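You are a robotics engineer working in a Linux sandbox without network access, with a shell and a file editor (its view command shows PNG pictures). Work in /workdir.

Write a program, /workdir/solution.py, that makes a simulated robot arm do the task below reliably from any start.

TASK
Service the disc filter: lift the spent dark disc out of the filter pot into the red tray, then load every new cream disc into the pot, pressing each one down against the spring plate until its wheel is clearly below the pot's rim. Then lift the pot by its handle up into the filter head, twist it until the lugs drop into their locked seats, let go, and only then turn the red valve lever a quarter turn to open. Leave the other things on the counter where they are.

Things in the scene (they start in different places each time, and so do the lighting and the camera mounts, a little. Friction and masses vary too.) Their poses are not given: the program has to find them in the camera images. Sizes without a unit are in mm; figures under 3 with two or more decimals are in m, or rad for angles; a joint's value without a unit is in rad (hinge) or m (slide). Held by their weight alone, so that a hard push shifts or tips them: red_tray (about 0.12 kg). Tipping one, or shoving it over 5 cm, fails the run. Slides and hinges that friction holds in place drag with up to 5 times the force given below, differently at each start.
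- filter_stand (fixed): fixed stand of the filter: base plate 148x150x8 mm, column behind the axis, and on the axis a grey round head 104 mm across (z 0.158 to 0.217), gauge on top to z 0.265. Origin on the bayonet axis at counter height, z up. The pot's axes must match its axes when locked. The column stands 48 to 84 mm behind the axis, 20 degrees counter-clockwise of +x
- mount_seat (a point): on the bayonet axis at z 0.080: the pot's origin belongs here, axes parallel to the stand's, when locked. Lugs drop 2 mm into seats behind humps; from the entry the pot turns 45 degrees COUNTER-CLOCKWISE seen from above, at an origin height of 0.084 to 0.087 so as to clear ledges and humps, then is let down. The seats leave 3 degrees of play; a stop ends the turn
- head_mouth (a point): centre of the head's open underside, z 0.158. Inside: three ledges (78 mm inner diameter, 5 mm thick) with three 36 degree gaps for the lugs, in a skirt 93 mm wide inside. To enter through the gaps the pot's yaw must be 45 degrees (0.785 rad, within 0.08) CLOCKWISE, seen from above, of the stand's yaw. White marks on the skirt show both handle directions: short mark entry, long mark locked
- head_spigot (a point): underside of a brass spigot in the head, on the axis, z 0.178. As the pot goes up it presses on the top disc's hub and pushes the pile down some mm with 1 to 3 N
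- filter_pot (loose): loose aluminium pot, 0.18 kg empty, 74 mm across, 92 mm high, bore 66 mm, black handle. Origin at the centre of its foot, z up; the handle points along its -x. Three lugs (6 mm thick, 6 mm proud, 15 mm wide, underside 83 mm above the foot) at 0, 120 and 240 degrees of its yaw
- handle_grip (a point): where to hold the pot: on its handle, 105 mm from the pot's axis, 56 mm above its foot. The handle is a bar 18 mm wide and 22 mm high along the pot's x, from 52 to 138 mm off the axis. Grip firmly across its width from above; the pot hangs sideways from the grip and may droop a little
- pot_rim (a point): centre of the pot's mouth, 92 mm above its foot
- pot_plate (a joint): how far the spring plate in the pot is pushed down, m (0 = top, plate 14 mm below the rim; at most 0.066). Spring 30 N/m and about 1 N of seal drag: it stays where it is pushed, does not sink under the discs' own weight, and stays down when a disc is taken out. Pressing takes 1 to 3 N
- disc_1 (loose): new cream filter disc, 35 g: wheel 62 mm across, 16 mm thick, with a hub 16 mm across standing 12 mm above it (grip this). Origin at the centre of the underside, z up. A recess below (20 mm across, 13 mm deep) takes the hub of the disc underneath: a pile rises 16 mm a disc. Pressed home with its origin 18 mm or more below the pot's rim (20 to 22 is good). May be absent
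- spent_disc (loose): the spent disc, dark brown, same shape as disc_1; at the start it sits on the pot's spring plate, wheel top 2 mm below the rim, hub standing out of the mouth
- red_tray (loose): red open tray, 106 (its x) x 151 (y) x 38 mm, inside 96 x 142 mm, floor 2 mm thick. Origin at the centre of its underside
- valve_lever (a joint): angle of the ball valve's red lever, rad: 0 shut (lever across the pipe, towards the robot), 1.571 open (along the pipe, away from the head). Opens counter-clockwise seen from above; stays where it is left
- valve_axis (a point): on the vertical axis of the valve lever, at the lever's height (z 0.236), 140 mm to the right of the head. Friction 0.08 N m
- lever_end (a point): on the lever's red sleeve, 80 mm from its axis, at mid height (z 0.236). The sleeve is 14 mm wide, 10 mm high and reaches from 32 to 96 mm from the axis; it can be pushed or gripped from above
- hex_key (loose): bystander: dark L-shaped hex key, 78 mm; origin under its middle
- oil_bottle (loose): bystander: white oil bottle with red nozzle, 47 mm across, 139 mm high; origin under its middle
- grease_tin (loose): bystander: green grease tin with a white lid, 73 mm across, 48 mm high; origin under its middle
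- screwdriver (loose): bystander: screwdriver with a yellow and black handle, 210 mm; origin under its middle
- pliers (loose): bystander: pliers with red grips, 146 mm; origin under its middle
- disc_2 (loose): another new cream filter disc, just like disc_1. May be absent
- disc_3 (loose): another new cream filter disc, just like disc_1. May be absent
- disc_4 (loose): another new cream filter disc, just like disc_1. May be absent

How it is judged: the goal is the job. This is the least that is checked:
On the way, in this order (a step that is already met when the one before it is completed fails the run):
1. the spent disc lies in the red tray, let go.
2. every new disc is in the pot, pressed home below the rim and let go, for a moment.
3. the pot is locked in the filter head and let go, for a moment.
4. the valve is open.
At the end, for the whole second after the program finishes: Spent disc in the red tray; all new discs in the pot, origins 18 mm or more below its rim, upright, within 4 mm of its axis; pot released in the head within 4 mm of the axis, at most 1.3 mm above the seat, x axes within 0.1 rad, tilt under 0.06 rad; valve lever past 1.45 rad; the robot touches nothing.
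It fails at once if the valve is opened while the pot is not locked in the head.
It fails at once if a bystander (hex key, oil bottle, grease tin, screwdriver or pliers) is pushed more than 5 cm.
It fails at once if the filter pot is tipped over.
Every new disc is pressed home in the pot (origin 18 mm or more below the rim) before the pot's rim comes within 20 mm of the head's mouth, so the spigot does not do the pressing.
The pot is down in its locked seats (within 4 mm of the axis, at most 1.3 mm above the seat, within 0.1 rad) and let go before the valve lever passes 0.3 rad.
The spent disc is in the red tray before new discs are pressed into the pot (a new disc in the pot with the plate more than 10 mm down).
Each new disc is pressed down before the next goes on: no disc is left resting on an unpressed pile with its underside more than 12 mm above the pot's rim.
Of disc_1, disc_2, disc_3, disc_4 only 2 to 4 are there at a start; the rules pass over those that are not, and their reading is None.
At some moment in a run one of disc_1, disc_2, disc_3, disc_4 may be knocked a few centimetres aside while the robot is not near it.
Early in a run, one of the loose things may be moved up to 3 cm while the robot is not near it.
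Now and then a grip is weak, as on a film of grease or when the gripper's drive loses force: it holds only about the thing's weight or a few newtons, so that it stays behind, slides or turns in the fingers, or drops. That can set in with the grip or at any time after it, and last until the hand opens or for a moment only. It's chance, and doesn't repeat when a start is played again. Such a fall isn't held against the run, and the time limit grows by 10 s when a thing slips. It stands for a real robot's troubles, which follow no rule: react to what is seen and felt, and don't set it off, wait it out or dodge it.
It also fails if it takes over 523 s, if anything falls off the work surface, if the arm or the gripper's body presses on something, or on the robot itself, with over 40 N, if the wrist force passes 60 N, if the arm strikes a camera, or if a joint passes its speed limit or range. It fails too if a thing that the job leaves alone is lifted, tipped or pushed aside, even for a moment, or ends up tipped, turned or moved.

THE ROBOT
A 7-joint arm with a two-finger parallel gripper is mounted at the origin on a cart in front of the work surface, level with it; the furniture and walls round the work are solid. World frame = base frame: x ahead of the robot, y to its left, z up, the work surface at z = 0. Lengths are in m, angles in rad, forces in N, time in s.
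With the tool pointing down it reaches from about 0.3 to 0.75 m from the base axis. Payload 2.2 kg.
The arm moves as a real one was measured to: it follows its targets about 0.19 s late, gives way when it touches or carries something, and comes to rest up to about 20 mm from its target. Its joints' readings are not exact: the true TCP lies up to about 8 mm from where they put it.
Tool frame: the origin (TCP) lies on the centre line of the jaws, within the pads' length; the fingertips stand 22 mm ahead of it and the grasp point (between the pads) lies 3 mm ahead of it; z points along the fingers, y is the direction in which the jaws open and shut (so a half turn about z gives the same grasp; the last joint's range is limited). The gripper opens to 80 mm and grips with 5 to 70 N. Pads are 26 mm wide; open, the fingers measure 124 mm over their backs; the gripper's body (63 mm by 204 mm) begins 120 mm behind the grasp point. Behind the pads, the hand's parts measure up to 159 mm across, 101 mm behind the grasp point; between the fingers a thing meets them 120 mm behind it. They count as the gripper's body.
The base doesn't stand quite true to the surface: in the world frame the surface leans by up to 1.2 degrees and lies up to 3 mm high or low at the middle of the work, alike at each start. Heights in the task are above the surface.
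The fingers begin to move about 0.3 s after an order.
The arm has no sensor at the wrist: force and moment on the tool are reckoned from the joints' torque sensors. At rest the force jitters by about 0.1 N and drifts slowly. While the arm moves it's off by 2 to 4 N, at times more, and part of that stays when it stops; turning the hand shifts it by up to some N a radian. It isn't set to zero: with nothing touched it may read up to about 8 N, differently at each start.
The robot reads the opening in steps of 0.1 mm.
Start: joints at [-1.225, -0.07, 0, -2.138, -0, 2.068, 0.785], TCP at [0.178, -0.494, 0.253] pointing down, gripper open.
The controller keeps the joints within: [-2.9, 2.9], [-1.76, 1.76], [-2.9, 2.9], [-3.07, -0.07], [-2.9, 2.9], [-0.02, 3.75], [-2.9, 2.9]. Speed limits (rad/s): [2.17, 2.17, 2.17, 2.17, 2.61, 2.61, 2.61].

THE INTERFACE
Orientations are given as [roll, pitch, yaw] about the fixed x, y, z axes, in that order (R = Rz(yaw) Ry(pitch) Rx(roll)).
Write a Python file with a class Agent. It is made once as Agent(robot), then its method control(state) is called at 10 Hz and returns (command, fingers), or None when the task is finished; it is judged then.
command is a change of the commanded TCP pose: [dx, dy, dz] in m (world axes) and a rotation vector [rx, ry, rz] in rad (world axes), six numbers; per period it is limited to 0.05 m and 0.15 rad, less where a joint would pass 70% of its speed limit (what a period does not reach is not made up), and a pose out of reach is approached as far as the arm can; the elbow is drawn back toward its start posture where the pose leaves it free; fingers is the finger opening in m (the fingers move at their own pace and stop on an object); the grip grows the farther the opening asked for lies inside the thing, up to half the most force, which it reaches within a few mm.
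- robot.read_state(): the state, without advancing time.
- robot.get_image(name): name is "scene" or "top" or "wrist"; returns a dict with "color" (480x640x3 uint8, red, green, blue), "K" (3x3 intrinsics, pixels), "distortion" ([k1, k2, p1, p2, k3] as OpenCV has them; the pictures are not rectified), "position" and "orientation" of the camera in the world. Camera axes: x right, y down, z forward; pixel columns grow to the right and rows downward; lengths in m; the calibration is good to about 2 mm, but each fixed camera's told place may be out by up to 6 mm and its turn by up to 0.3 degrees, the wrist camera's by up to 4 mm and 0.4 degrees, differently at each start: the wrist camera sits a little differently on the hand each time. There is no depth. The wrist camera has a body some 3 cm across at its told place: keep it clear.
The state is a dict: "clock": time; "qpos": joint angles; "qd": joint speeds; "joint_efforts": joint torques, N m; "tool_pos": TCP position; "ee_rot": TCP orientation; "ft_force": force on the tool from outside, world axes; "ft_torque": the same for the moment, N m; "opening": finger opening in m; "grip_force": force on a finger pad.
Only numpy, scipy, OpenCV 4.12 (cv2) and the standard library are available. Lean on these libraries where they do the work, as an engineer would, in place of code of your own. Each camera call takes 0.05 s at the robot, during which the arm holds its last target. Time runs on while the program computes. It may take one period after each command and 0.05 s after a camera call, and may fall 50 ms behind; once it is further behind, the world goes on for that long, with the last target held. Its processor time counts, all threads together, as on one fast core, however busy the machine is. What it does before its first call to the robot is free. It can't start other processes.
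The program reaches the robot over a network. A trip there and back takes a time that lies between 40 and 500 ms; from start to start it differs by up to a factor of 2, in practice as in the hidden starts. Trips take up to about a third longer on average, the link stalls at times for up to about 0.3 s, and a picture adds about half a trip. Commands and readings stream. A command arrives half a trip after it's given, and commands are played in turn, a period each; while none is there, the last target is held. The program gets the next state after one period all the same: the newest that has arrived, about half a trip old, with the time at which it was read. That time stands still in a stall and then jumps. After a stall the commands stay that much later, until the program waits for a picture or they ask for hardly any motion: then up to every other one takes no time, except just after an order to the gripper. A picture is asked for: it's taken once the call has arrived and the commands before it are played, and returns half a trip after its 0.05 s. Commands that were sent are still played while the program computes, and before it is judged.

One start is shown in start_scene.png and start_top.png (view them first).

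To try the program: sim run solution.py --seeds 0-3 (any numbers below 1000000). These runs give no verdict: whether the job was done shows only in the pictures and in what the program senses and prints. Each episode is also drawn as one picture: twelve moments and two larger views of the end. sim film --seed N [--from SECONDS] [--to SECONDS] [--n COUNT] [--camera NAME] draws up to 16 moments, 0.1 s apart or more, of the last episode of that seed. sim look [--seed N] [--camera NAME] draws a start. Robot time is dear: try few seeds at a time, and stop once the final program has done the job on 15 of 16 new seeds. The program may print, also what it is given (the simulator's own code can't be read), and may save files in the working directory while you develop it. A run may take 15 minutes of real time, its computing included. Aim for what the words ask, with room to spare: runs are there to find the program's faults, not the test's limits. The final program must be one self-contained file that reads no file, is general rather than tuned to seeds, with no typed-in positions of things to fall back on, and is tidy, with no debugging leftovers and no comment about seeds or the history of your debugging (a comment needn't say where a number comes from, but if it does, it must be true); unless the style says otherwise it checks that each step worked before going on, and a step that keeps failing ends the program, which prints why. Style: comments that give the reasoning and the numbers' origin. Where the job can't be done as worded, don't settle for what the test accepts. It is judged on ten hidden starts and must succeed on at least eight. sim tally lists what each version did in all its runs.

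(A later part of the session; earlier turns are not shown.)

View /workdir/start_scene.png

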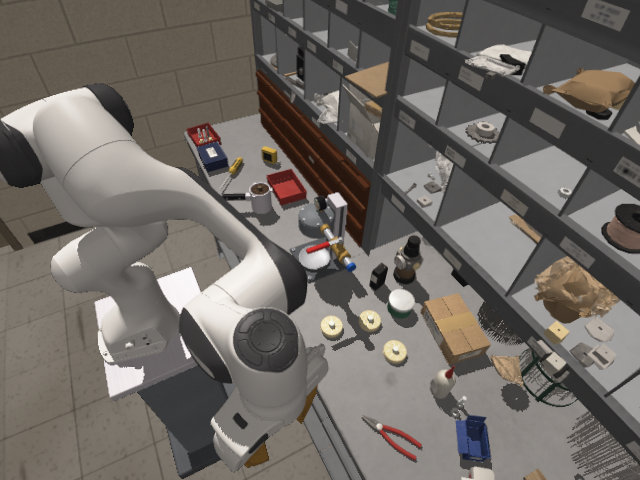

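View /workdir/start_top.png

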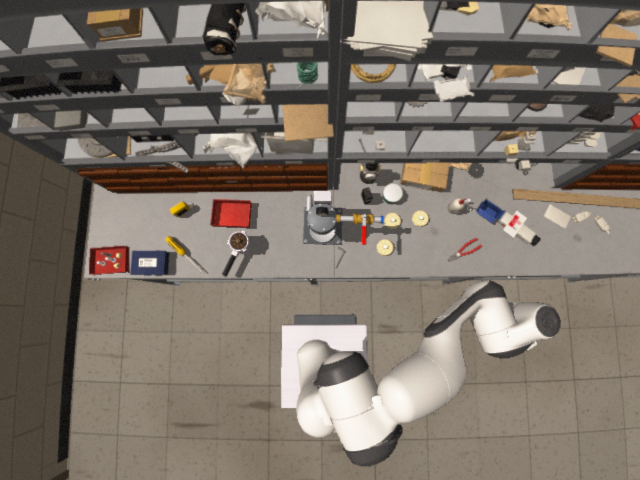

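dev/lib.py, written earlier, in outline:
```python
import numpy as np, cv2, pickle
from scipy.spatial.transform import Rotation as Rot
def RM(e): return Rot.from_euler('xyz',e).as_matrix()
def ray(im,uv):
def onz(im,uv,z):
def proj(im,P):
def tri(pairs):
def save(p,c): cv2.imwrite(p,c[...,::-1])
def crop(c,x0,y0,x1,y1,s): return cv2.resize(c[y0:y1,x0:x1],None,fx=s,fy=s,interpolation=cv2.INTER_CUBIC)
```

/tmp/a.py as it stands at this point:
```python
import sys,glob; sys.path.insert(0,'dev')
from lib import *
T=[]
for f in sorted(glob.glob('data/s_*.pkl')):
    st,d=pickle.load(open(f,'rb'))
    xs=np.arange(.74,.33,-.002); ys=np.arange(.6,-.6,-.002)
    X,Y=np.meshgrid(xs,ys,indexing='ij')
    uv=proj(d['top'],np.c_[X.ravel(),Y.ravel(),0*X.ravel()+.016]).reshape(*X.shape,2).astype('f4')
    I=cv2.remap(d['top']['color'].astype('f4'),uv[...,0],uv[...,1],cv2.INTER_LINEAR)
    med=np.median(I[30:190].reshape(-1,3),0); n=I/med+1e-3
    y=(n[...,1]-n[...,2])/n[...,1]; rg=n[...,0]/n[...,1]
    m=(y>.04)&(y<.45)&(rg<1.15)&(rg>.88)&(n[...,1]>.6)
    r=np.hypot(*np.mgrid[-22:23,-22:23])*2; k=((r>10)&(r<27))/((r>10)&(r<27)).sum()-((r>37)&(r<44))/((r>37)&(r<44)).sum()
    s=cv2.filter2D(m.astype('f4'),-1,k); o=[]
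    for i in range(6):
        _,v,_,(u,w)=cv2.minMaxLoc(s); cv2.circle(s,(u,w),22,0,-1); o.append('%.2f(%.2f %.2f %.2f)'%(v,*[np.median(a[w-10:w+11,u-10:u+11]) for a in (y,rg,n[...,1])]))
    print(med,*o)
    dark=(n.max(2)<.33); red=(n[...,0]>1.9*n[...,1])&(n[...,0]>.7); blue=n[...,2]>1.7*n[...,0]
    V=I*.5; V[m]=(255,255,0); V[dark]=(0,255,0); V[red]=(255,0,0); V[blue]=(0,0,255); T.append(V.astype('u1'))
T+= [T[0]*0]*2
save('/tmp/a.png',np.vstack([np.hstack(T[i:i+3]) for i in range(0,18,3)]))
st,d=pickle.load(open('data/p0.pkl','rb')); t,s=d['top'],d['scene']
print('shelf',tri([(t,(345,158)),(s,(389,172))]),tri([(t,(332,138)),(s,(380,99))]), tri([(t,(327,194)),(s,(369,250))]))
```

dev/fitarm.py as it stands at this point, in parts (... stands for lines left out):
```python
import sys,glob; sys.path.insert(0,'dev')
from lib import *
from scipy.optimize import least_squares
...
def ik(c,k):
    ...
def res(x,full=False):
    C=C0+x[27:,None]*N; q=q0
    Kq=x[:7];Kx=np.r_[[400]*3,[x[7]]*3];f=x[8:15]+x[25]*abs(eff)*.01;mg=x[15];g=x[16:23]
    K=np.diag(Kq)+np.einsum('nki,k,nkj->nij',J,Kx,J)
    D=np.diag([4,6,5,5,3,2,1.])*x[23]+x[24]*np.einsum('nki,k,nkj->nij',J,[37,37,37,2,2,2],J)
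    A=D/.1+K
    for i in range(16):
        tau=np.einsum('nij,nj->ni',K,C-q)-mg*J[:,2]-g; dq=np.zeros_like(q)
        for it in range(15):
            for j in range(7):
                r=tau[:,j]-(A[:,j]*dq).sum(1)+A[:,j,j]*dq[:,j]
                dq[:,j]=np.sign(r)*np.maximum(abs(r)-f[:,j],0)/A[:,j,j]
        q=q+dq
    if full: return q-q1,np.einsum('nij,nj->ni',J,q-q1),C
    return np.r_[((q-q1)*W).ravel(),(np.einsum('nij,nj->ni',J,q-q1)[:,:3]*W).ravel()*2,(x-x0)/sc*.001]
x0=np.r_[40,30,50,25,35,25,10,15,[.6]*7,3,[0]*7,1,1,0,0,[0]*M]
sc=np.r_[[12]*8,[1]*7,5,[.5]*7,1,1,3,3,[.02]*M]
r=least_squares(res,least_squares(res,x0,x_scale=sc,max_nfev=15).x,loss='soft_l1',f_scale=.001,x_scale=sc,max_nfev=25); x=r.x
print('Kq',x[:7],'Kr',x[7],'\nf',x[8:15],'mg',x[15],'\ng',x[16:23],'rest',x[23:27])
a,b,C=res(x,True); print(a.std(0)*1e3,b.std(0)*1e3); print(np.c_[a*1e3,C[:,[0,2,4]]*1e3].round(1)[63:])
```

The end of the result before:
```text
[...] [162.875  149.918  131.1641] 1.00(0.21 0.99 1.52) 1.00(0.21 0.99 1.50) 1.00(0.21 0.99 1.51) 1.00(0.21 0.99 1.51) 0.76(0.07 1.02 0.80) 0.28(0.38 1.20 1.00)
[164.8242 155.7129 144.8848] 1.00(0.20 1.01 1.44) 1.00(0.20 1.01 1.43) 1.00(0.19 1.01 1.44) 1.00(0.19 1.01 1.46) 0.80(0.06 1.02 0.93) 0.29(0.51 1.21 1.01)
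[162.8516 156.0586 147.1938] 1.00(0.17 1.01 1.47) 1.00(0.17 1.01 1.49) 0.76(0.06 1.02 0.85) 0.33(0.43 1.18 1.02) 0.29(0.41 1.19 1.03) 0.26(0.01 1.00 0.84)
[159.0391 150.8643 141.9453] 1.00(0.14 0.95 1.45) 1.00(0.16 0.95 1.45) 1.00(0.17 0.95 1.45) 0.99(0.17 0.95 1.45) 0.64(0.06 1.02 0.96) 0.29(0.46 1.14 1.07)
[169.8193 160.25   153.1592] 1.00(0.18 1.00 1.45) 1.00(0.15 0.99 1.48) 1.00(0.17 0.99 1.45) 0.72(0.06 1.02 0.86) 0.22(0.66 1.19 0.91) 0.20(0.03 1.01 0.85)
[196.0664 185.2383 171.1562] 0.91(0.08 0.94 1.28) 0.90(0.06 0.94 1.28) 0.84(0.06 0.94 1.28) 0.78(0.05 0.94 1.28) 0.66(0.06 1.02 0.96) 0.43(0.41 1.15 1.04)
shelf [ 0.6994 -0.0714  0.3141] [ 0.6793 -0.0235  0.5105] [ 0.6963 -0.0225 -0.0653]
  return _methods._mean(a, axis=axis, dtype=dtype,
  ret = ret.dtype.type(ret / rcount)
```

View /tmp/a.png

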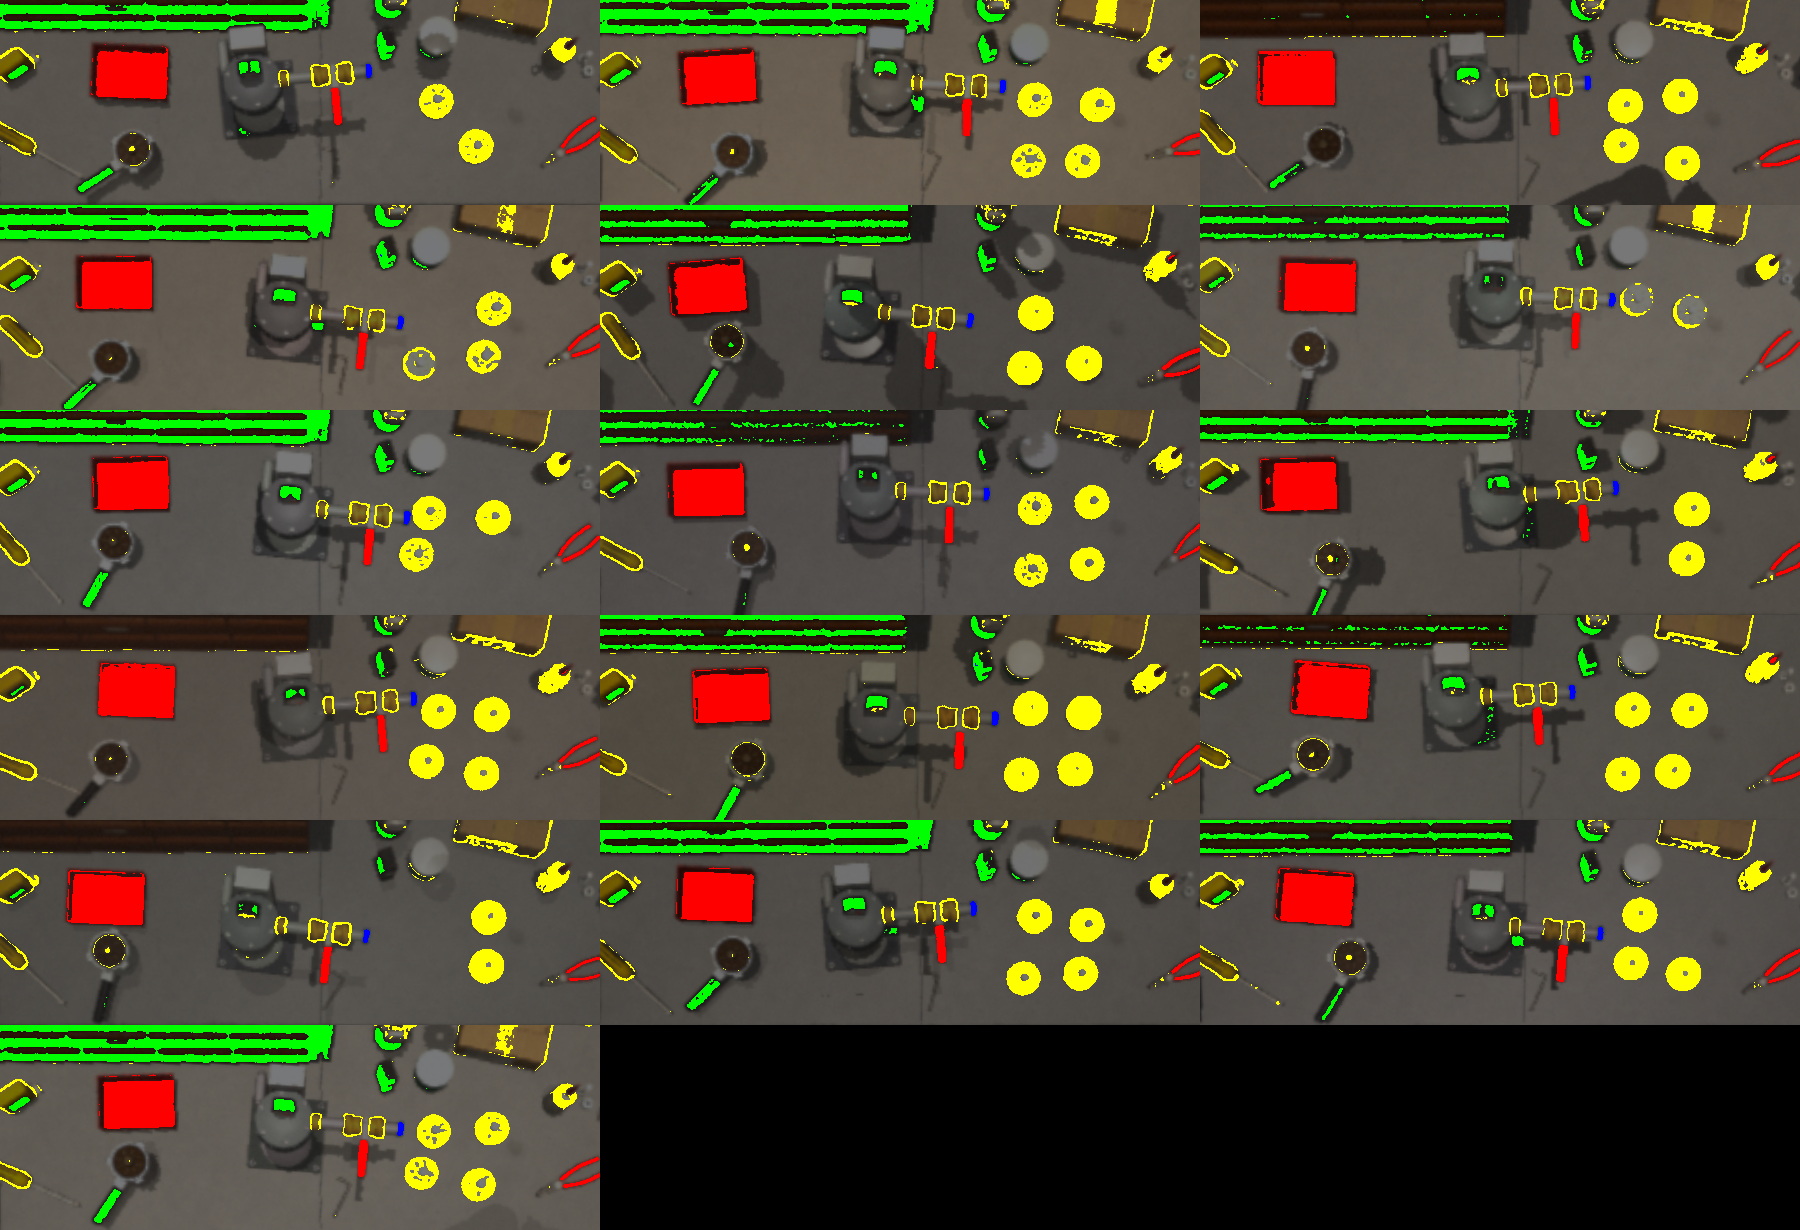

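```bash
cd /workdir; mkdir -p src; cat > src/a_base.py <<'E'
"""Service the disc filter: swap the discs, lock the pot into the head, open the valve.

The job's tolerances are about 2 mm, while the arm's readings are out by up to 8 mm.  So the top
camera only says where to look.  Every pose that is acted on is measured with the wrist camera
close to where it is used, and the errors of the readings cancel.  Lengths are in m, angles in
rad, poses are 4x4 matrices in the world as the joint readings see it.  Sizes of the parts are
those of the task description unless a comment says otherwise.
"""
from collections import deque, namedtuple

import cv2
import numpy as np
from scipy.interpolate import PchipInterpolator
from scipy.ndimage import gaussian_filter1d, map_coordinates
from scipy.optimize import least_squares
from scipy.spatial.transform import Rotation

PERIOD = 0.1

# Hand, in the tool frame.
TIP, GRASP_POINT, PAD_HALF, OPEN = 0.022, 0.003, 0.013, 0.080
# Discs.
WHEEL_R, WHEEL_H, HUB_R, HUB_TOP = 0.031, 0.016, 0.008, 0.028
# Pot.
POT_R, BORE_R, RIM, HANDLE_Z = 0.037, 0.033, 0.092, 0.056
# Stand.
HEAD_R, MOUTH, SEAT, ENTRY_YAW = 0.052, 0.158, 0.080, -np.pi / 4
VALVE = np.array([0.0, -0.140, 0.236])
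# The cell, measured in the camera pictures: the part of the counter that is searched, between
# its front edge and the shelves, and within the arm's reach to either side.
FRONT_X, SHELF_X, SIDE_Y = 0.325, 0.695, 0.62
# Slope of the counter along x and y, the same at each start.
SLOPE = (0.0, 0.0)


class Trouble(Exception):
    """A step went wrong in a way that another try may mend."""


class GiveUp(Exception):
    """The job cannot go on."""


# ------------------------------------------------------------------ geometry

def pose(p=(0, 0, 0), rotvec=(0, 0, 0)):
    T = np.eye(4)
    T[:3, :3] = Rotation.from_rotvec(rotvec).as_matrix()
    T[:3, 3] = p
    return T


def pose_rpy(p, rpy):
    return pose(p, Rotation.from_euler("xyz", rpy).as_rotvec())


def shift(x=0.0, y=0.0, z=0.0):
    return pose((x, y, z))


def turn(angle):
    return pose(rotvec=(0, 0, angle))


def apply(T, points):
    return np.asarray(points) @ T[:3, :3].T + T[:3, 3]


def difference(A, B):
    """Displacement and rotation vector, in world axes, that take B to A."""
    return np.r_[A[:3, 3] - B[:3, 3], Rotation.from_matrix(A[:3, :3] @ B[:3, :3].T).as_rotvec()]


def displaced(T, step):
    """T after a displacement and a rotation about its own origin, both in world axes."""
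    out = pose(T[:3, 3] + step[:3], step[3:])
    out[:3, :3] = out[:3, :3] @ T[:3, :3]
    return out


def yaw_of(T):
    return np.arctan2(T[1, 0], T[0, 0])


def wrap(angle):
    return (angle + np.pi) % (2 * np.pi) - np.pi


def tilt_of(T):
    """Angle between T's z axis and the counter's normal."""
    return np.arccos(np.clip(T[:3, 2] @ upright((0, 0, 0))[:3, 2], -1, 1))


def upright(p, yaw=0.0):
    """Pose of a thing that stands square to the counter."""
    return pose(p, (SLOPE[1], -SLOPE[0], 0)) @ turn(yaw)


def hand_down(yaw, lean=0.0):
    """Tool pointing down; with a lean the hand tips away from the camera's side (tool +x)."""
    return pose_rpy((0, 0, 0), (np.pi, -lean, yaw))


inv = np.linalg.inv


# ------------------------------------------------------------------ the arm

class Arm:
    """Makes the measured tool pose follow a reference pose, despite friction and delay.

    Left alone, the arm sticks 3 to 10 mm short of its target.  Logged steps and ramps fit a
    spring, K = diag(JOINT_K) + J' diag(TOOL_K) J, that pulls on joints with dry friction.  So the
    command leads the reference by the stretch that just overcomes the friction in the direction
    each joint has to go, and an integrator takes up the rest (load, error of the model).
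    """

    # The Franka arm's link table (a, d, alpha); it reproduces the reported tool pose.
    LINKS = ((0, .333, 0), (0, 0, -np.pi / 2), (0, .316, np.pi / 2), (.0825, 0, np.pi / 2),
             (-.0825, .384, -np.pi / 2), (0, 0, np.pi / 2), (.088, 0, np.pi / 2))
    TOOL = pose((0, 0, 0.2903), (0, 0, -0.785))
    START = np.array([-1.225, -0.07, 0, -2.138, 0, 2.068, 0.785])
    # From the fit; friction and the unbalanced load are in N m, SAG in N at the tool.
    JOINT_K = np.array([188, 52, 200, 48, 94, 74, 9.0])
    TOOL_K = np.array([400, 400, 400, 8.4, 8.4, 8.4])
    FRICTION, FRICTION_PER_LOAD = np.array([1.17, .54, 1.12, .75, 2.0, 1.5, .25]), 0.02
    UNBALANCE, SAG = np.array([-.12, -.93, 1.1, .74, 0, .31, 0]), 3.7
    SHARE = 0.9            # making up for more than the true friction would make the arm hunt
    REVERSAL = 0.0004      # wanted joint travel over which the lead builds up
    GAIN = 0.09            # per period; low enough for a delay of 0.9 s
    DELAY = (4, 11)        # periods between a command and its effect in the readings
    ELBOW_PULL = 0.05      # the controller's pull on joints 3 and 5, per period, as logged

    def __init__(self):
        self.command = self.kinematics(self.START)[0]
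        self.reference = None
        self.history = deque(maxlen=self.DELAY[1])
        self.side = np.zeros(7)
        self.bias = np.zeros(7)

    @classmethod
    def kinematics(cls, q):
        """Tool pose and Jacobian."""
        T, frames = np.eye(4), []
        for (a, d, alpha), angle in zip(cls.LINKS, q):
            c, s, ca, sa = np.cos(angle), np.sin(angle), np.cos(alpha), np.sin(alpha)
            T = T @ [[c, -s, 0, a], [s * ca, c * ca, -sa, -d * sa], [s * sa, c * sa, ca, d * ca], [0, 0, 0, 1]]
            frames.append(T)
        T, frames = T @ cls.TOOL, np.array(frames)
        axes, origins = frames[:, :3, 2], frames[:, :3, 3]
        return T, np.vstack([np.cross(axes, T[:3, 3] - origins).T, axes.T])

    def sense(self, state):
        self.state = state
        self.tool = pose_rpy(state["tool_pos"], state["ee_rot"])
        if self.reference is None:
            self.reference = self.tool
            self.history.extend([self.tool] * self.DELAY[1])

    def lag_free_error(self):
        """Error against the nearest of the references that may be in effect just now."""
        errors = [difference(T, self.tool) for T in list(self.history)[:1 - self.DELAY[0]]]
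        return min(errors, key=lambda e: np.linalg.norm(e * [1, 1, 1, .1, .1, .1]))

    def step(self, reference, correct=(1, 1, 1, 1, 1, 1)):
        """Command for this period; `correct` says in which world axes errors are integrated."""
        q = self.state["qpos"]
        J = self.kinematics(q)[1]
        J_inv = np.linalg.pinv(J)
        move = difference(reference, self.reference)
        recent = difference(reference, self.history[0])
        error = np.zeros(6)
        if np.linalg.norm(recent[:3]) < 0.035 and np.linalg.norm(recent[3:]) < 0.25:
            error = self.lag_free_error() * correct
            slack = np.array([.0002] * 3 + [.002] * 3)       # not worth a reversal of a joint
            error = np.clip(error - np.clip(error, -slack, slack), -30 * slack, 30 * slack)
        fix = self.GAIN * J_inv @ error
        self.bias = np.clip(self.bias + fix, -0.05, 0.05)
        drift = -self.ELBOW_PULL * (np.eye(7) - J_inv @ J) @ (q * [0, 0, 1, 0, 1, 0, 0])
        if np.linalg.norm(drift) < 0.0006:                   # friction has stopped the elbow
            drift[:] = 0
        self.side = np.clip(self.side + (J_inv @ move + fix + drift) / self.REVERSAL, -1, 1)

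        friction = self.FRICTION + self.FRICTION_PER_LOAD * np.abs(self.state["joint_efforts"])
        torque = self.SHARE * friction * self.side + self.UNBALANCE + self.SAG * J[2]
        lead = np.linalg.solve(np.diag(self.JOINT_K) + J.T @ (self.TOOL_K[:, None] * J), torque)
        target = displaced(reference, J @ (lead + self.bias))
        change = difference(target, self.command)
        self.command, self.reference = target, reference
        self.history.append(reference)
        return change

E
cat > dev/t_ctrl.py <<'E'
import pickle
class Agent:
    def __init__(s, robot):
        s.r=robot; s.arm=Arm(); s.g=s.run(); s.log=[]; s.ims=[]; s.f=.08; s.tag=''
    def control(s, st):
        s.st=st; s.arm.sense(st)
        try: T=next(s.g)
        except StopIteration:
            pickle.dump((s.log,s.ims),open('/workdir/data/c1.pkl','wb')); return None
        c=s.arm.step(T); s.log.append((st,T,s.tag,s.arm.side.copy(),s.arm.bias.copy()))
        return c,s.f
    def go(s,T,v=.25,w=.9):
        T0=s.arm.reference; d=difference(T,T0)
        n=int(np.ceil(max(np.linalg.norm(d[:3])/v,np.linalg.norm(d[3:])/w,.2)*15))
        for i in range(1,n+1):
            u=i/n; yield displaced(T0,d*u*u*(3-2*u))
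    def wait(s,n):
        for i in range(n): yield s.arm.reference
    def shot(s,n='wrist'):
        s.ims.append((s.tag,s.r.get_image(n),s.st)); yield s.arm.reference
    def run(s):
        H=lambda x,y,z,yaw,l=0: shift(x,y,z)@hand_down(yaw,l)
        yield from s.shot(); yield from s.shot('top')
        yield from s.go(H(.42,-.38,.2,-1.2))
        for tag,T,v,n in (('a',H(.50,-.33,.12,-1.),.25,20),('b',H(.505,-.335,.065,-1.),.05,25),('',H(.4,-.33,.34,0),.25,0),('',H(.42,-.05,.33,0,.4),.25,10),('',H(.42,.08,.30,-.4,.4),.25,10),('c',H(.46,.25,.17,1.2),.25,25),('d',H(.48,.31,.16,1.2),.08,25),('e',H(.482,.309,.155,1.2),.02,25),('f',H(.482,.309,.135,1.2),.012,20),('',H(.42,.25,.2,0),.25,0),('g',H(.38,.17,.12,-.78,.4),.2,20),('h',H(.383,.165,.14,-.78,.4),.02,25),('i',H(.383,.165,.165,-.78,.4),.012,20)):
            s.tag=tag; yield from s.go(T,v); yield from s.wait(n)
            if n: yield from s.shot()
E
cat src/a_base.py dev/t_ctrl.py > dev/_run.py; sim run dev/_run.py --seeds 4
cat > /tmp/a.py <<'E'
import sys,glob; sys.path.insert(0,'dev')
from lib import *
log,ims=pickle.load(open('data/c1.pkl','rb'))
last={l[2]:l[1] for l in log}
for k,(st,T,tag,side,b) in enumerate(log):
    T=last[tag]; e=(st['tool_pos']-T[:3,3])*1e3
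    if tag and k%3==0 and np.linalg.norm(e)<30: print(k,tag,e.round(1),(Rot.from_matrix(RM(st['ee_rot'])@T[:3,:3].T).as_rotvec()*1e3).round(0),side.round(1),(b*1e3).round(0),st['qpos'][2].round(3))
T=[i[1]['color'] for i in ims[2:]]; T+=[T[0]*0]*3
save('/tmp/a.png',np.vstack([np.hstack(T[i:i+3]) for i in range(0,12,3)]))
E
python3 /tmp/a.py
```

View /tmp/a.png

```text
seed 4: ran (60.98 s)
  peaks (forces smoothed over 0.04 s; joint_speed as a share of its limit): {'wrist_N': 1.32, 'joint_speed': 0.52}
seed 4 drawn, picture: /workdir/pics/film_22_4.png
1 run
33 a [-21.5  -0.8  13.2] [ -7.   9. -24.] [ 1. -1. -1. -1.  1.  1. -1.] [0. 0. 0. 0. 0. 0. 0.] 0.201
36 a [-5.6  7.3 -2.7] [-3.  5.  5.] [ 1.  1. -1.  1.  1. -1. -1.] [-0.  3. -0.  5.  0. -2. -1.] 0.201
39 a [-5.2  3.3 -1.3] [-4.  1. -1.] [ 1.  1. -1.  1.  1. -1. -1.] [-0.  7. -0. 13.  0. -5. -1.] 0.191
42 a [-4.2  3.4 -1. ] [-4. -0. -1.] [ 1.  1. -1.  1.  1. -1. -1.] [-0. 11. -1. 19.  0. -8. -2.] 0.173
45 a [-0.6 -0.1  0.8] [-3. -3. -3.] [ 1.  1. -1.  1.  1. -1. -1.] [ -0.  13.  -1.  22.   0. -10.  -2.] 0.153
66 b [-2.2  2.7 16.9] [2. 3. 1.] [ 1.   1.  -1.   0.4  1.   1.  -1. ] [-1.  4. -0.  5.  1. -2. -2.] 0.07
69 b [-1.8  2.   5.6] [ 4.  3. -0.] [ 1.   1.  -1.   1.   1.   0.9 -1. ] [-1.  4. -0.  6.  1. -2. -2.] 0.066
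72 b [-1.9  1.6  0. ] [ 5.  3. -1.] [ 1.   1.  -1.   1.   1.   0.6 -1. ] [-0.  5. -1.  8.  0. -2. -2.] 0.061
75 b [-1.1  1.  -0.3] [ 4.  1. -1.] [ 1.  1. -1.  1.  1. -0. -1.] [-0.  6. -1.  9. -0. -2. -1.] 0.055
78 b [-0.3  0.1 -0.1] [ 2.  0. -2.] [ 1.   0.9 -1.   1.   1.   0.2 -1. ] [ 0.  6. -1.  9. -1. -2. -1.] 0.051
81 b [ 0.3 -0.3 -0.3] [ 2.  0. -2.] [ 1.   0.4 -1.   0.7  1.   0.2 -1. ] [ 0.  6. -1.  9. -1. -2. -1.] 0.047
84 b [ 0.9 -0.9 -0. ] [ 1. -0. -2.] [ 1. -1. -1. -1.  1.  1. -1.] [ 0.  5. -1.  8. -1. -2. -1.] 0.044
87 b [ 1.  -0.9 -0.1] [ 0. -0. -2.] [ 1. -1. -1. -1.  1.  1. -1.] [ 0.  4. -1.  7. -1. -2. -1.] 0.041
90 b [ 1.  -0.8 -0.1] [ 0.  0. -1.] [ 1. -1. -1. -1.  1.  1. -1.] [ 0.  4. -1.  6. -1. -1. -1.] 0.039
189 c [ -1.5 -10.5   8.4] [ 12. -26. -84.] [ 1.  1. -1.  1. -1. -1.  1.] [ 1.  6. -7.  8.  5. -1. -5.] 0.089
192 c [ 2.1 -2.7  1.3] [  5.  -7. -19.] [ 1.  -1.  -1.  -1.  -0.5 -0.8  1. ] [ 2.  5. -7.  6.  6. -1. -3.] 0.086
195 c [2.7 0.2 0.2] [  3.  -2. -12.] [ 1.  -1.  -1.  -1.  -0.1 -0.3 -1. ] [ 2.  4. -6.  4.  6. -1. -4.] 0.08
198 c [2.8 0.2 0.3] [  3.  -2. -12.] [ 1.  -1.  -1.  -1.   0.3  0.3 -1. ] [ 2.  2. -6.  3.  6. -0. -6.] 0.072
201 c [2.7 0.2 0.3] [  3.  -2. -12.] [ 1.  -1.  -1.  -1.   0.8  0.9 -1. ] [ 2.  1. -6.  1.  6. -0. -8.] 0.067
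204 c [2.7 0.3 0.3] [ 2. -3. -5.] [ 1. -1. -1. -1.  1.  1. -1.] [ 3. -1. -6. -1.  6.  0. -9.] 0.06
207 c [ 2.8 -0.   0.3] [ 2. -3. -2.] [ 1.  -1.  -1.  -1.   1.   1.  -0.4] [ 3. -2. -5. -3.  6.  1. -9.] 0.055
210 c [ 2.3 -0.7 -0.2] [ 2. -2. -0.] [ 1.  -1.  -1.  -1.   1.   1.   0.9] [ 3. -4. -5. -5.  6.  1. -8.] 0.05
228 d [ -8.  -10.5   2.5] [ 5. -1.  9.] [ 1.   1.  -1.   1.  -0.1 -1.   0.5] [ 4. -3. -5. -4.  5.  0. -7.] 0.042
231 d [-3.4 -0.1 -0.1] [5. 1. 9.] [ 1.   1.  -1.   1.  -0.5 -1.   1. ] [ 3. -1. -5. -2.  4. -1. -6.] 0.043
234 d [-2.1  0.7 -0.3] [5. 1. 9.] [ 1.   1.  -1.   1.  -0.8 -1.   1. ] [ 3.  0. -6.  0.  4. -2. -4.] 0.043
237 d [-1.9  0.5 -0. ] [5. 1. 7.] [ 1.  1. -1.  1. -1. -1.  1.] [ 3.  1. -6.  2.  3. -3. -2.] 0.042
240 d [-1.3  0.1  0.1] [4. 1. 4.] [ 1.  1. -1.  1. -1. -1.  1.] [ 3.  2. -6.  4.  2. -4. -1.] 0.041
243 d [-0.5 -0.2  0.1] [4. 2. 2.] [ 1.   1.  -1.   1.  -0.9 -1.   1. ] [ 4.  3. -7.  4.  2. -4. -0.] 0.039
246 d [-0.2 -0.   0. ] [3. 2. 1.] [ 1.   1.  -1.   1.  -0.5 -1.   0.8] [ 4.  3. -7.  5.  1. -5.  0.] 0.035
249 d [ 0.2 -0.   0. ] [2. 2. 1.] [ 1.   1.  -1.   1.   0.4 -1.   0.4] [ 4.  3. -7.  5.  1. -5.  0.] 0.032
252 e [-1.  0.  5.] [ 2.  2. -2.] [ 1.   1.  -1.  -0.1  1.   1.  -1. ] [ 4.  3. -6.  5.  1. -5.  1.] 0.028
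255 e [-0.9  0.   5.1] [ 2.  2. -2.] [ 1.   1.  -1.  -1.   1.   1.  -0.9] [ 4.  3. -6.  4.  1. -5.  1.] 0.028
258 e [-0.9 -0.3  4.7] [ 1.  2. -2.] [ 1.   0.9 -1.  -1.   1.   1.  -0.3] [ 5.  3. -6.  4.  1. -4.  2.] 0.027
261 e [-1.  -1.3  1.7] [-1.  6. -3.] [ 1.   1.  -1.  -1.   0.7  1.   0.7] [ 5.  3. -6.  4.  0. -4.  3.] 0.026
264 e [-0.6 -1.7 -0.3] [-2.  7. -4.] [ 1.   1.  -1.  -1.  -0.4  1.   1. ] [ 6.  3. -6.  4. -1. -2.  3.] 0.025
267 e [-0.4 -1.7 -0.2] [-2.  6. -5.] [ 1.  1. -1. -1. -1.  1.  1.] [ 6.  3. -5.  4. -2. -1.  4.] 0.025
270 e [-0.4 -1.5 -0.2] [-1.  6. -4.] [ 1.  1. -1. -1. -1.  1.  1.] [ 7.  3. -5.  4. -2. -0.  5.] 0.023
273 e [-0.6 -1.1 -0.2] [-1.  5. -3.] [ 1.  1. -1. -1. -1.  1.  1.] [ 7.  3. -5.  4. -3.  1.  5.] 0.022
276 e [-1.4  0.9 -0. ] [-2.  3.  1.] [ 1.   1.  -1.  -0.4 -0.8  1.  -0.3] [ 7.  4. -5.  4. -3.  1.  5.] 0.018
279 e [-1.2  1.2  0. ] [-2.  2.  2.] [ 1.   1.  -1.   0.2  0.1  1.  -1. ] [ 6.  4. -6.  4. -3.  1.  4.] 0.017
282 f [-0.4  1.2 19.8] [-2.  0.  1.] [ 0.6  1.  -1.  -1.   0.4  1.  -1. ] [ 6.  4. -6.  4. -3.  1.  4.] 0.015
285 f [-0.4  1.1 19.8] [-2.  0.  1.] [-0.1  1.  -1.  -1.   0.4  1.  -1. ] [ 6.  3. -6.  4. -3.  1.  3.] 0.015
288 f [-0.2  1.  19.8] [-2. -0.  1.] [-0.6  1.  -1.  -1.   0.2  1.  -1. ] [ 6.  3. -6.  3. -3.  1.  3.] 0.015
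291 f [ 0.3 -0.1 19.4] [-2.  0. -1.] [-0.6  1.  -1.  -1.   0.   1.  -0.9] [ 6.  3. -6.  3. -3.  2.  3.] 0.013
294 f [ 0.7 -0.8 17.6] [-2. -0. -2.] [-0.3  1.  -0.8 -1.  -0.1  1.  -0.3] [ 6.  3. -6.  3. -3.  2.  3.] 0.012
297 f [ 0.9 -1.3 15.1] [-3. -0. -3.] [ 0.4  1.  -0.2 -1.  -0.1  1.   0.4] [ 6.  3. -6.  3. -3.  2.  3.] 0.011
300 f [ 0.9 -1.4 11.2] [-2. -0. -3.] [ 1.   1.   0.4 -1.  -0.1  1.   1. ] [ 6.  3. -5.  3. -3.  2.  3.] 0.01
303 f [ 0.9 -1.3  8.9] [-2.  0. -3.] [ 1.  1.  1. -1. -0.  1.  1.] [ 7.  3. -5.  3. -3.  2.  3.] 0.01
306 f [ 0.6 -1.   6.2] [-2. -0. -2.] [ 1.  1.  1. -1. -0.  1.  1.] [ 7.  3. -5.  3. -3.  2.  4.] 0.011
309 f [-0.5  0.8  2.8] [-2.  0.  1.] [ 0.8  0.9  0.9 -1.   0.2  1.   0.6] [ 7.  3. -5.  3. -3.  2.  4.] 0.01
312 f [-1.   1.6  0.7] [-2.  0.  3.] [-0.3  0.7  0.3 -1.   0.6  1.  -1. ] [ 6.  3. -5.  3. -2.  2.  3.] 0.011
315 f [-1.1  1.9 -0. ] [-2.  0.  3.] [-1.   0.4 -0.5 -1.   1.   1.  -1. ] [ 6.  3. -6.  3. -2.  2.  2.] 0.011
318 f [-1.  2. -0.] [-2. -0.  3.] [-1. -0. -1. -1.  1.  1. -1.] [ 5.  3. -6.  2. -2.  2.  1.] 0.01
321 f [-0.5  1.2  0. ] [-2. -1.  2.] [-1.  -0.6 -1.  -1.   1.   1.  -1. ] [ 5.  2. -6.  2. -2.  3.  1.] 0.009
324 f [ 1.  -0.8  0.1] [-3. -1. -2.] [-0.8 -1.  -0.8 -1.   1.   1.  -0.8] [ 5.  2. -6.  2. -2.  3.  1.] 0.005
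366 g [ 8.6 20.7 17.4] [ 24.  98. 188.] [ 0.2 -1.  -0.2 -1.  -1.   0.9  1. ] [ 6.  1. -5. -0. -1.  3.  1.] 0.163
369 g [-1.6  3.9  2.3] [-2. 19. 34.] [ 1.  -0.7 -1.   0.3  0.6  1.  -1. ] [ 6.  1. -6.  0. -0.  4. -1.] 0.226
372 g [-3.1  1.6  0. ] [-1.  2.  2.] [ 1.   1.  -1.   1.  -1.   1.   0.9] [ 4.  2. -7.  1. -2.  5. -1.] 0.233
375 g [-2.9  1.9  0.1] [0. 1. 2.] [ 1.   1.  -1.   1.  -1.   1.   0.1] [ 3.  3. -8.  2. -3.  5. -2.] 0.233
378 g [-2.2  2.6  0.3] [ 4. -0.  2.] [ 1.   1.  -1.   1.  -1.   1.  -0.7] [ 2.  4. -9.  3. -4.  6. -3.] 0.232
381 g [-2.3  2.  -0.5] [3. 1. 2.] [ 1.   1.  -1.   1.  -1.   0.9 -1. ] [  1.   4. -10.   3.  -5.   6.  -4.] 0.23
384 h [ -1.8   3.6 -20.7] [ 1. -0.  2.] [ 1.  -0.9 -1.   1.   0.9 -1.  -1. ] [  1.   4. -10.   3.  -5.   6.  -4.] 0.212
387 h [ -1.8   3.6 -20.7] [ 1. -0.  2.] [ 1. -1. -1.  1.  1. -1. -1.] [  1.   4. -10.   3.  -4.   5.  -4.] 0.212
390 h [ -1.8   3.6 -20.7] [ 0. -0.  2.] [ 1. -1. -1.  1.  1. -1. -1.] [ 2.  3. -9.  3. -3.  5. -4.] 0.212
393 h [  0.8   3.7 -18.9] [ 5. -3. -2.] [ 1.  -1.  -1.   0.2  1.  -1.  -1. ] [ 3.  2. -8.  3. -2.  3. -3.] 0.2
396 h [  2.3   3.9 -17.2] [ 5. -3. -2.] [ 1. -1. -1. -1.  1. -1. -1.] [ 5. -1. -7.  1. -1.  1. -3.] 0.19
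399 h [  3.5   3.3 -12.6] [ 5. -3. -2.] [ 1.  -1.  -0.6 -1.   1.  -1.  -1. ] [ 6. -4. -6. -2.  1. -0. -3.] 0.181
402 h [ 3.5  1.9 -6.6] [ 2. -4. -2.] [ 0.9 -1.   1.  -1.   1.  -1.  -1. ] [ 8. -7. -6. -5.  3. -2. -3.] 0.173
405 h [ 3.2  1.2 -1.8] [ 1. -5. -1.] [-0.9 -1.   1.  -1.   1.  -1.  -1. ] [  9. -10.  -6.  -7.   5.  -2.  -3.] 0.168
408 h [1.7 1.3 0.5] [-0. -5.  0.] [-1.  -1.   1.  -1.   1.  -0.9 -1. ] [  9. -12.  -6.  -8.   7.  -3.  -5.] 0.166
411 h [-0.4  2.3  0.5] [-2. -4.  4.] [-1.  -1.   1.  -1.   1.   0.3 -1. ] [  9. -12.  -7.  -9.   7.  -3.  -6.] 0.166
414 h [-0.4  0.3  0.6] [-1. -4. -0.] [-1.  -0.7  1.  -0.9  1.   1.  -1. ] [  9. -12.  -7.  -9.   7.  -3.  -7.] 0.161
417 h [-0.8 -0.2  0.4] [-1. -3. -1.] [-1.   0.4  1.  -0.1  1.   1.  -1. ] [  9. -11.  -7.  -9.   7.  -3.  -7.] 0.159
420 h [-1.4 -0.9  0.2] [-1. -2. -1.] [-1.  1.  1.  1.  1.  1. -1.] [  8. -10.  -7.  -8.   7.  -3.  -7.] 0.156
423 h [-1.7 -1.3 -0. ] [-1. -1. -2.] [-1.  1.  1.  1.  1.  1. -1.] [ 8. -9. -7. -6.  7. -3. -7.] 0.154
426 i [ -1.6  -1.6 -25.1] [ 0.  0. -3.] [-1.   1.   1.   1.   1.   0.9 -1. ] [ 8. -7. -7. -5.  7. -3. -7.] 0.151
429 i [ -1.6  -1.6 -25.1] [ 0.  0. -3.] [-1. -1.  1.  1.  1. -1. -1.] [ 8. -6. -7. -3.  6. -3. -6.] 0.151
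432 i [ -1.6  -1.6 -25.1] [ 0.  0. -3.] [-1. -1.  1.  1.  1. -1. -1.] [ 8. -4. -7. -1.  6. -3. -6.] 0.151
435 i [ -1.2  -1.3 -24.7] [ 1. -1. -3.] [-1. -1.  1.  1.  1. -1. -1.] [ 8. -3. -6.  0.  6. -3. -6.] 0.151
438 i [  0.3  -0.2 -23. ] [ 2. -3. -2.] [-1. -1.  1.  1.  1. -1. -1.] [ 8. -2. -6.  0.  6. -3. -6.] 0.15
441 i [  1.    0.4 -21.6] [ 1. -2. -2.] [-1. -1.  1.  1.  1. -1. -1.] [ 8. -3. -6. -0.  6. -4. -6.] 0.149
444 i [  1.7   1.  -19.4] [ 1. -1. -2.] [-1. -1.  1.  1.  1. -1. -1.] [ 9. -4. -6. -1.  7. -3. -6.] 0.147
447 i [  1.9   1.1 -15.9] [ 1. -1. -2.] [-1. -1.  1.  1.  1. -1. -1.] [ 9. -5. -6. -3.  7. -3. -6.] 0.145
450 i [  1.7   1.  -12.4] [ 0. -1. -2.] [-1. -1.  1.  1.  1. -1. -1.] [ 9. -7. -6. -4.  7. -3. -6.] 0.144
453 i [ 1.4  0.9 -9.2] [ 0. -1. -2.] [-1.  -1.   1.   0.7  1.  -1.  -1. ] [ 9. -8. -6. -5.  8. -3. -7.] 0.143
456 i [ 0.9  0.7 -5.9] [ 0. -1. -2.] [-1.  -1.   1.  -0.2  1.  -1.  -1. ] [ 9. -9. -6. -6.  8. -3. -7.] 0.142
459 i [ 0.4  0.4 -3.2] [ 0. -1. -2.] [-1.  -1.   1.  -1.   1.   0.3 -1. ] [  9. -10.  -7.  -7.   8.  -4.  -7.] 0.141
462 i [-0.   0.2 -1.1] [ 0. -2. -2.] [-1. -1.  1. -1.  1.  1. -1.] [  9. -10.  -7.  -7.   8.  -3.  -7.] 0.141
465 i [-0.2  0.4  0.2] [ 0. -2. -1.] [-1. -1.  1. -1.  1.  1. -1.] [  9. -10.  -7.  -7.   8.  -3.  -7.] 0.141
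468 i [-1.2  0.1 -0. ] [ 1. -1. -0.] [-1.  -0.7  1.  -0.6  1.   1.  -1. ] [ 9. -9. -7. -6.  8. -3. -7.] 0.14
471 i [-1.6 -0.2 -0.1] [ 1. -1. -0.] [-1.  1.  1.  1.  1.  1. -1.] [ 9. -8. -7. -6.  7. -3. -7.] 0.139
474 i [-1.7 -0.2 -0.1] [ 1. -1. -0.] [-1.  1.  1.  1.  1.  1. -1.] [ 8. -7. -7. -5.  7. -3. -7.] 0.139
477 i [-1.8 -0.1 -0.2] [ 1. -0. -0.] [-1.  1.  1.  1.  1.  1. -1.] [ 8. -6. -7. -4.  6. -3. -8.] 0.139
```

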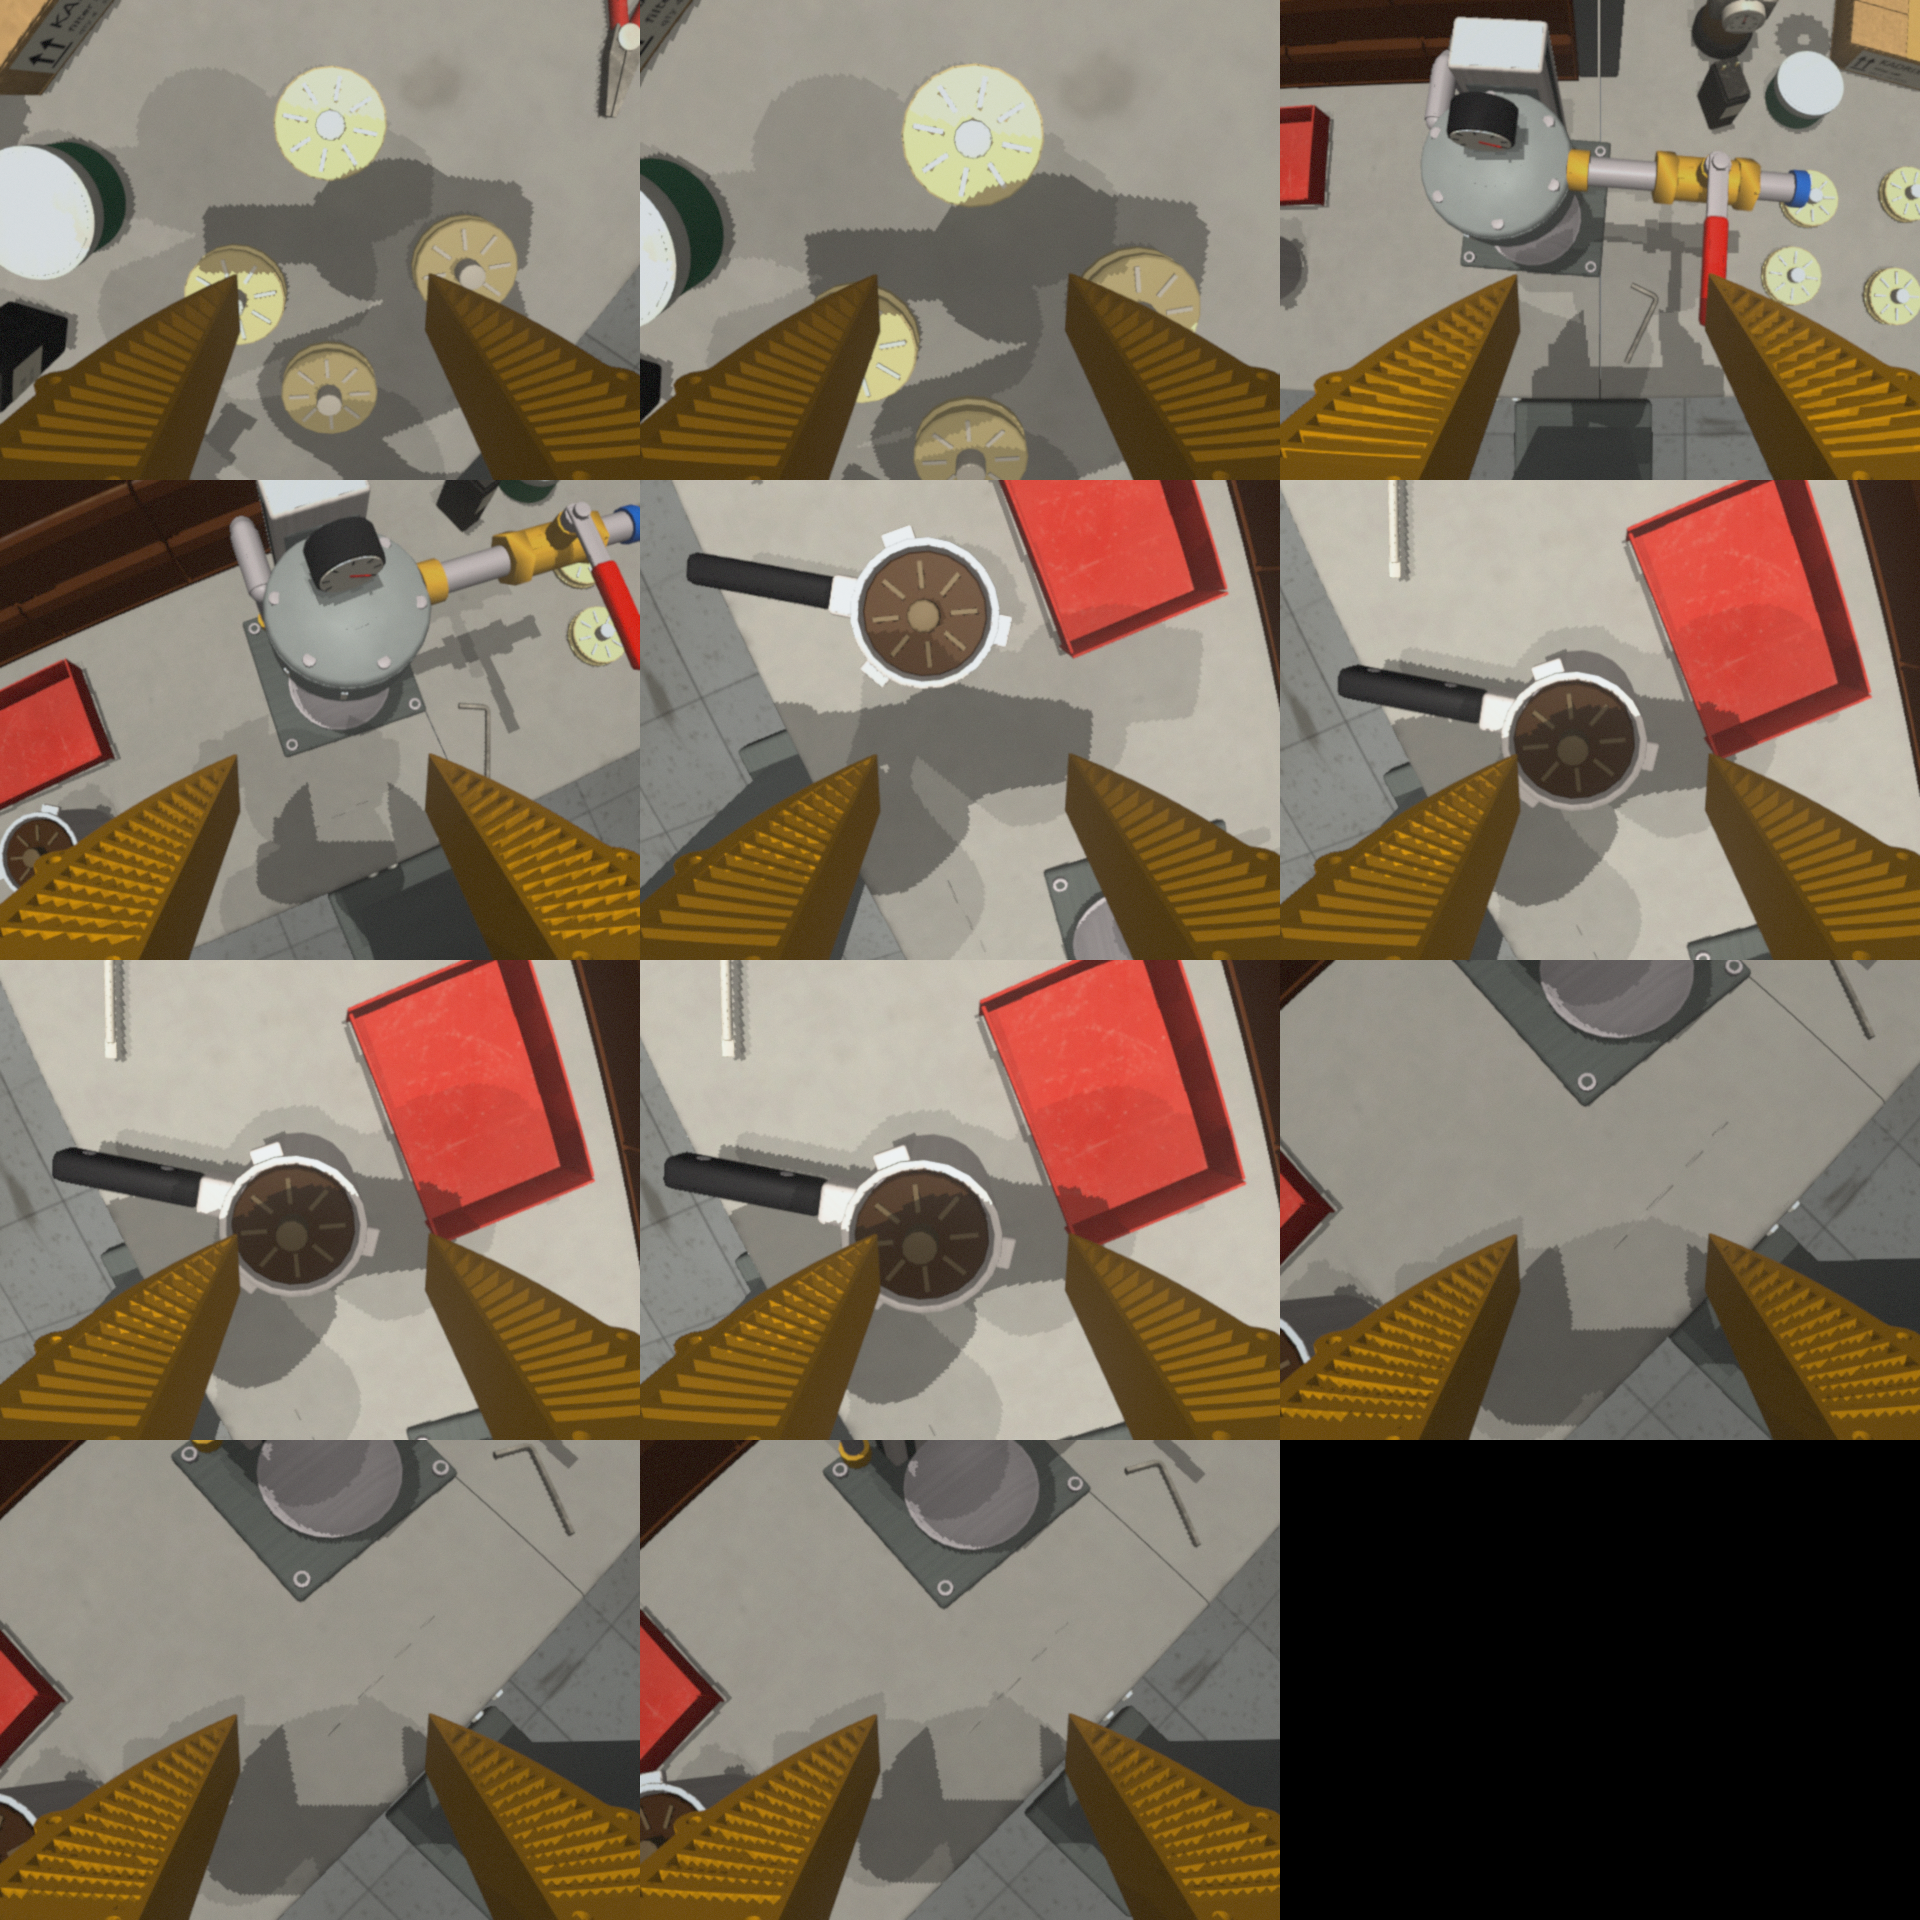

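```bash
cd /workdir; python3 - <<'E'
s=open('dev/fitarm.py').read()
s=s.replace("    K=np.diag(Kq)+np.einsum('nki,k,nkj->nij',J,Kx,J)","    Jf=J0+(J-J0)*x[26]/L\n    K=np.diag(Kq)+np.einsum('nki,k,nkj->nij',Jf,Kx,Jf)")
s=s.replace("np.einsum('nki,k,nkj->nij',J,[37,37,37,2,2,2],J)","np.einsum('nki,k,nkj->nij',Jf,[37,37,37,2,2,2],Jf)")
s=s.replace("M=len(C0)","M=len(C0); J0=np.array([fk(c,0)[2] for c in C0]); J=np.array([fk(c,L)[2] for c in C0])")
s=s.replace("1,1,0,0,[0]*M]","1,1,0,.107,[0]*M]").replace("1,1,3,3,[.02]*M","1,1,3,.1,[.02]*M").replace("[400]*3","[float(sys.argv[1])]*3").replace("; print(np.c_[a*1e3,C[:,[0,2,4]]*1e3].round(1)[63:])","; print(r.cost)")
open('dev/fitarm.py','w').write(s)
E
export OMP_NUM_THREADS=1 OPENBLAS_NUM_THREADS=1; python3 dev/fitarm.py 400 >/tmp/o1 & python3 dev/fitarm.py 750 > /tmp/o2; wait; cat /tmp/o1 /tmp/o2
```

```text
Kq [54.4854 26.4631 56.0094 20.651  37.6934 24.5497  8.1834] Kr 13.550939180618954 
f [0.6799 0.4958 0.534  0.4289 0.8178 0.5281 0.2987] mg 3.826070990336346 
g [ 0.0312 -0.2527  0.2488  0.014   0.0125  0.0816 -0.0114] rest [1.0893 1.0668 1.2261 0.0957]
[0.9744 0.9987 0.6431 1.0902 0.8802 0.8519 1.3557] [0.4218 0.7449 0.5214 0.746  0.7013 1.2667]
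0.0002808438048403105
Kq [92.2273 46.8348 92.6374 38.0677 67.5021 44.6813 14.9908] Kr 25.356145325725194 
f [1.2162 0.8903 0.9561 0.7858 1.4704 0.9649 0.5513] mg 7.202617672066724 
g [ 0.0616 -0.4164  0.433   0.0056  0.0295  0.1504 -0.0216] rest [2.098  2.2281 2.289  0.0944]
[0.9732 1.0033 0.6548 1.1065 0.8522 0.8586 1.3362] [0.4146 0.735  0.5157 0.7411 0.6896 1.2577]
0.00029460764822243494
```

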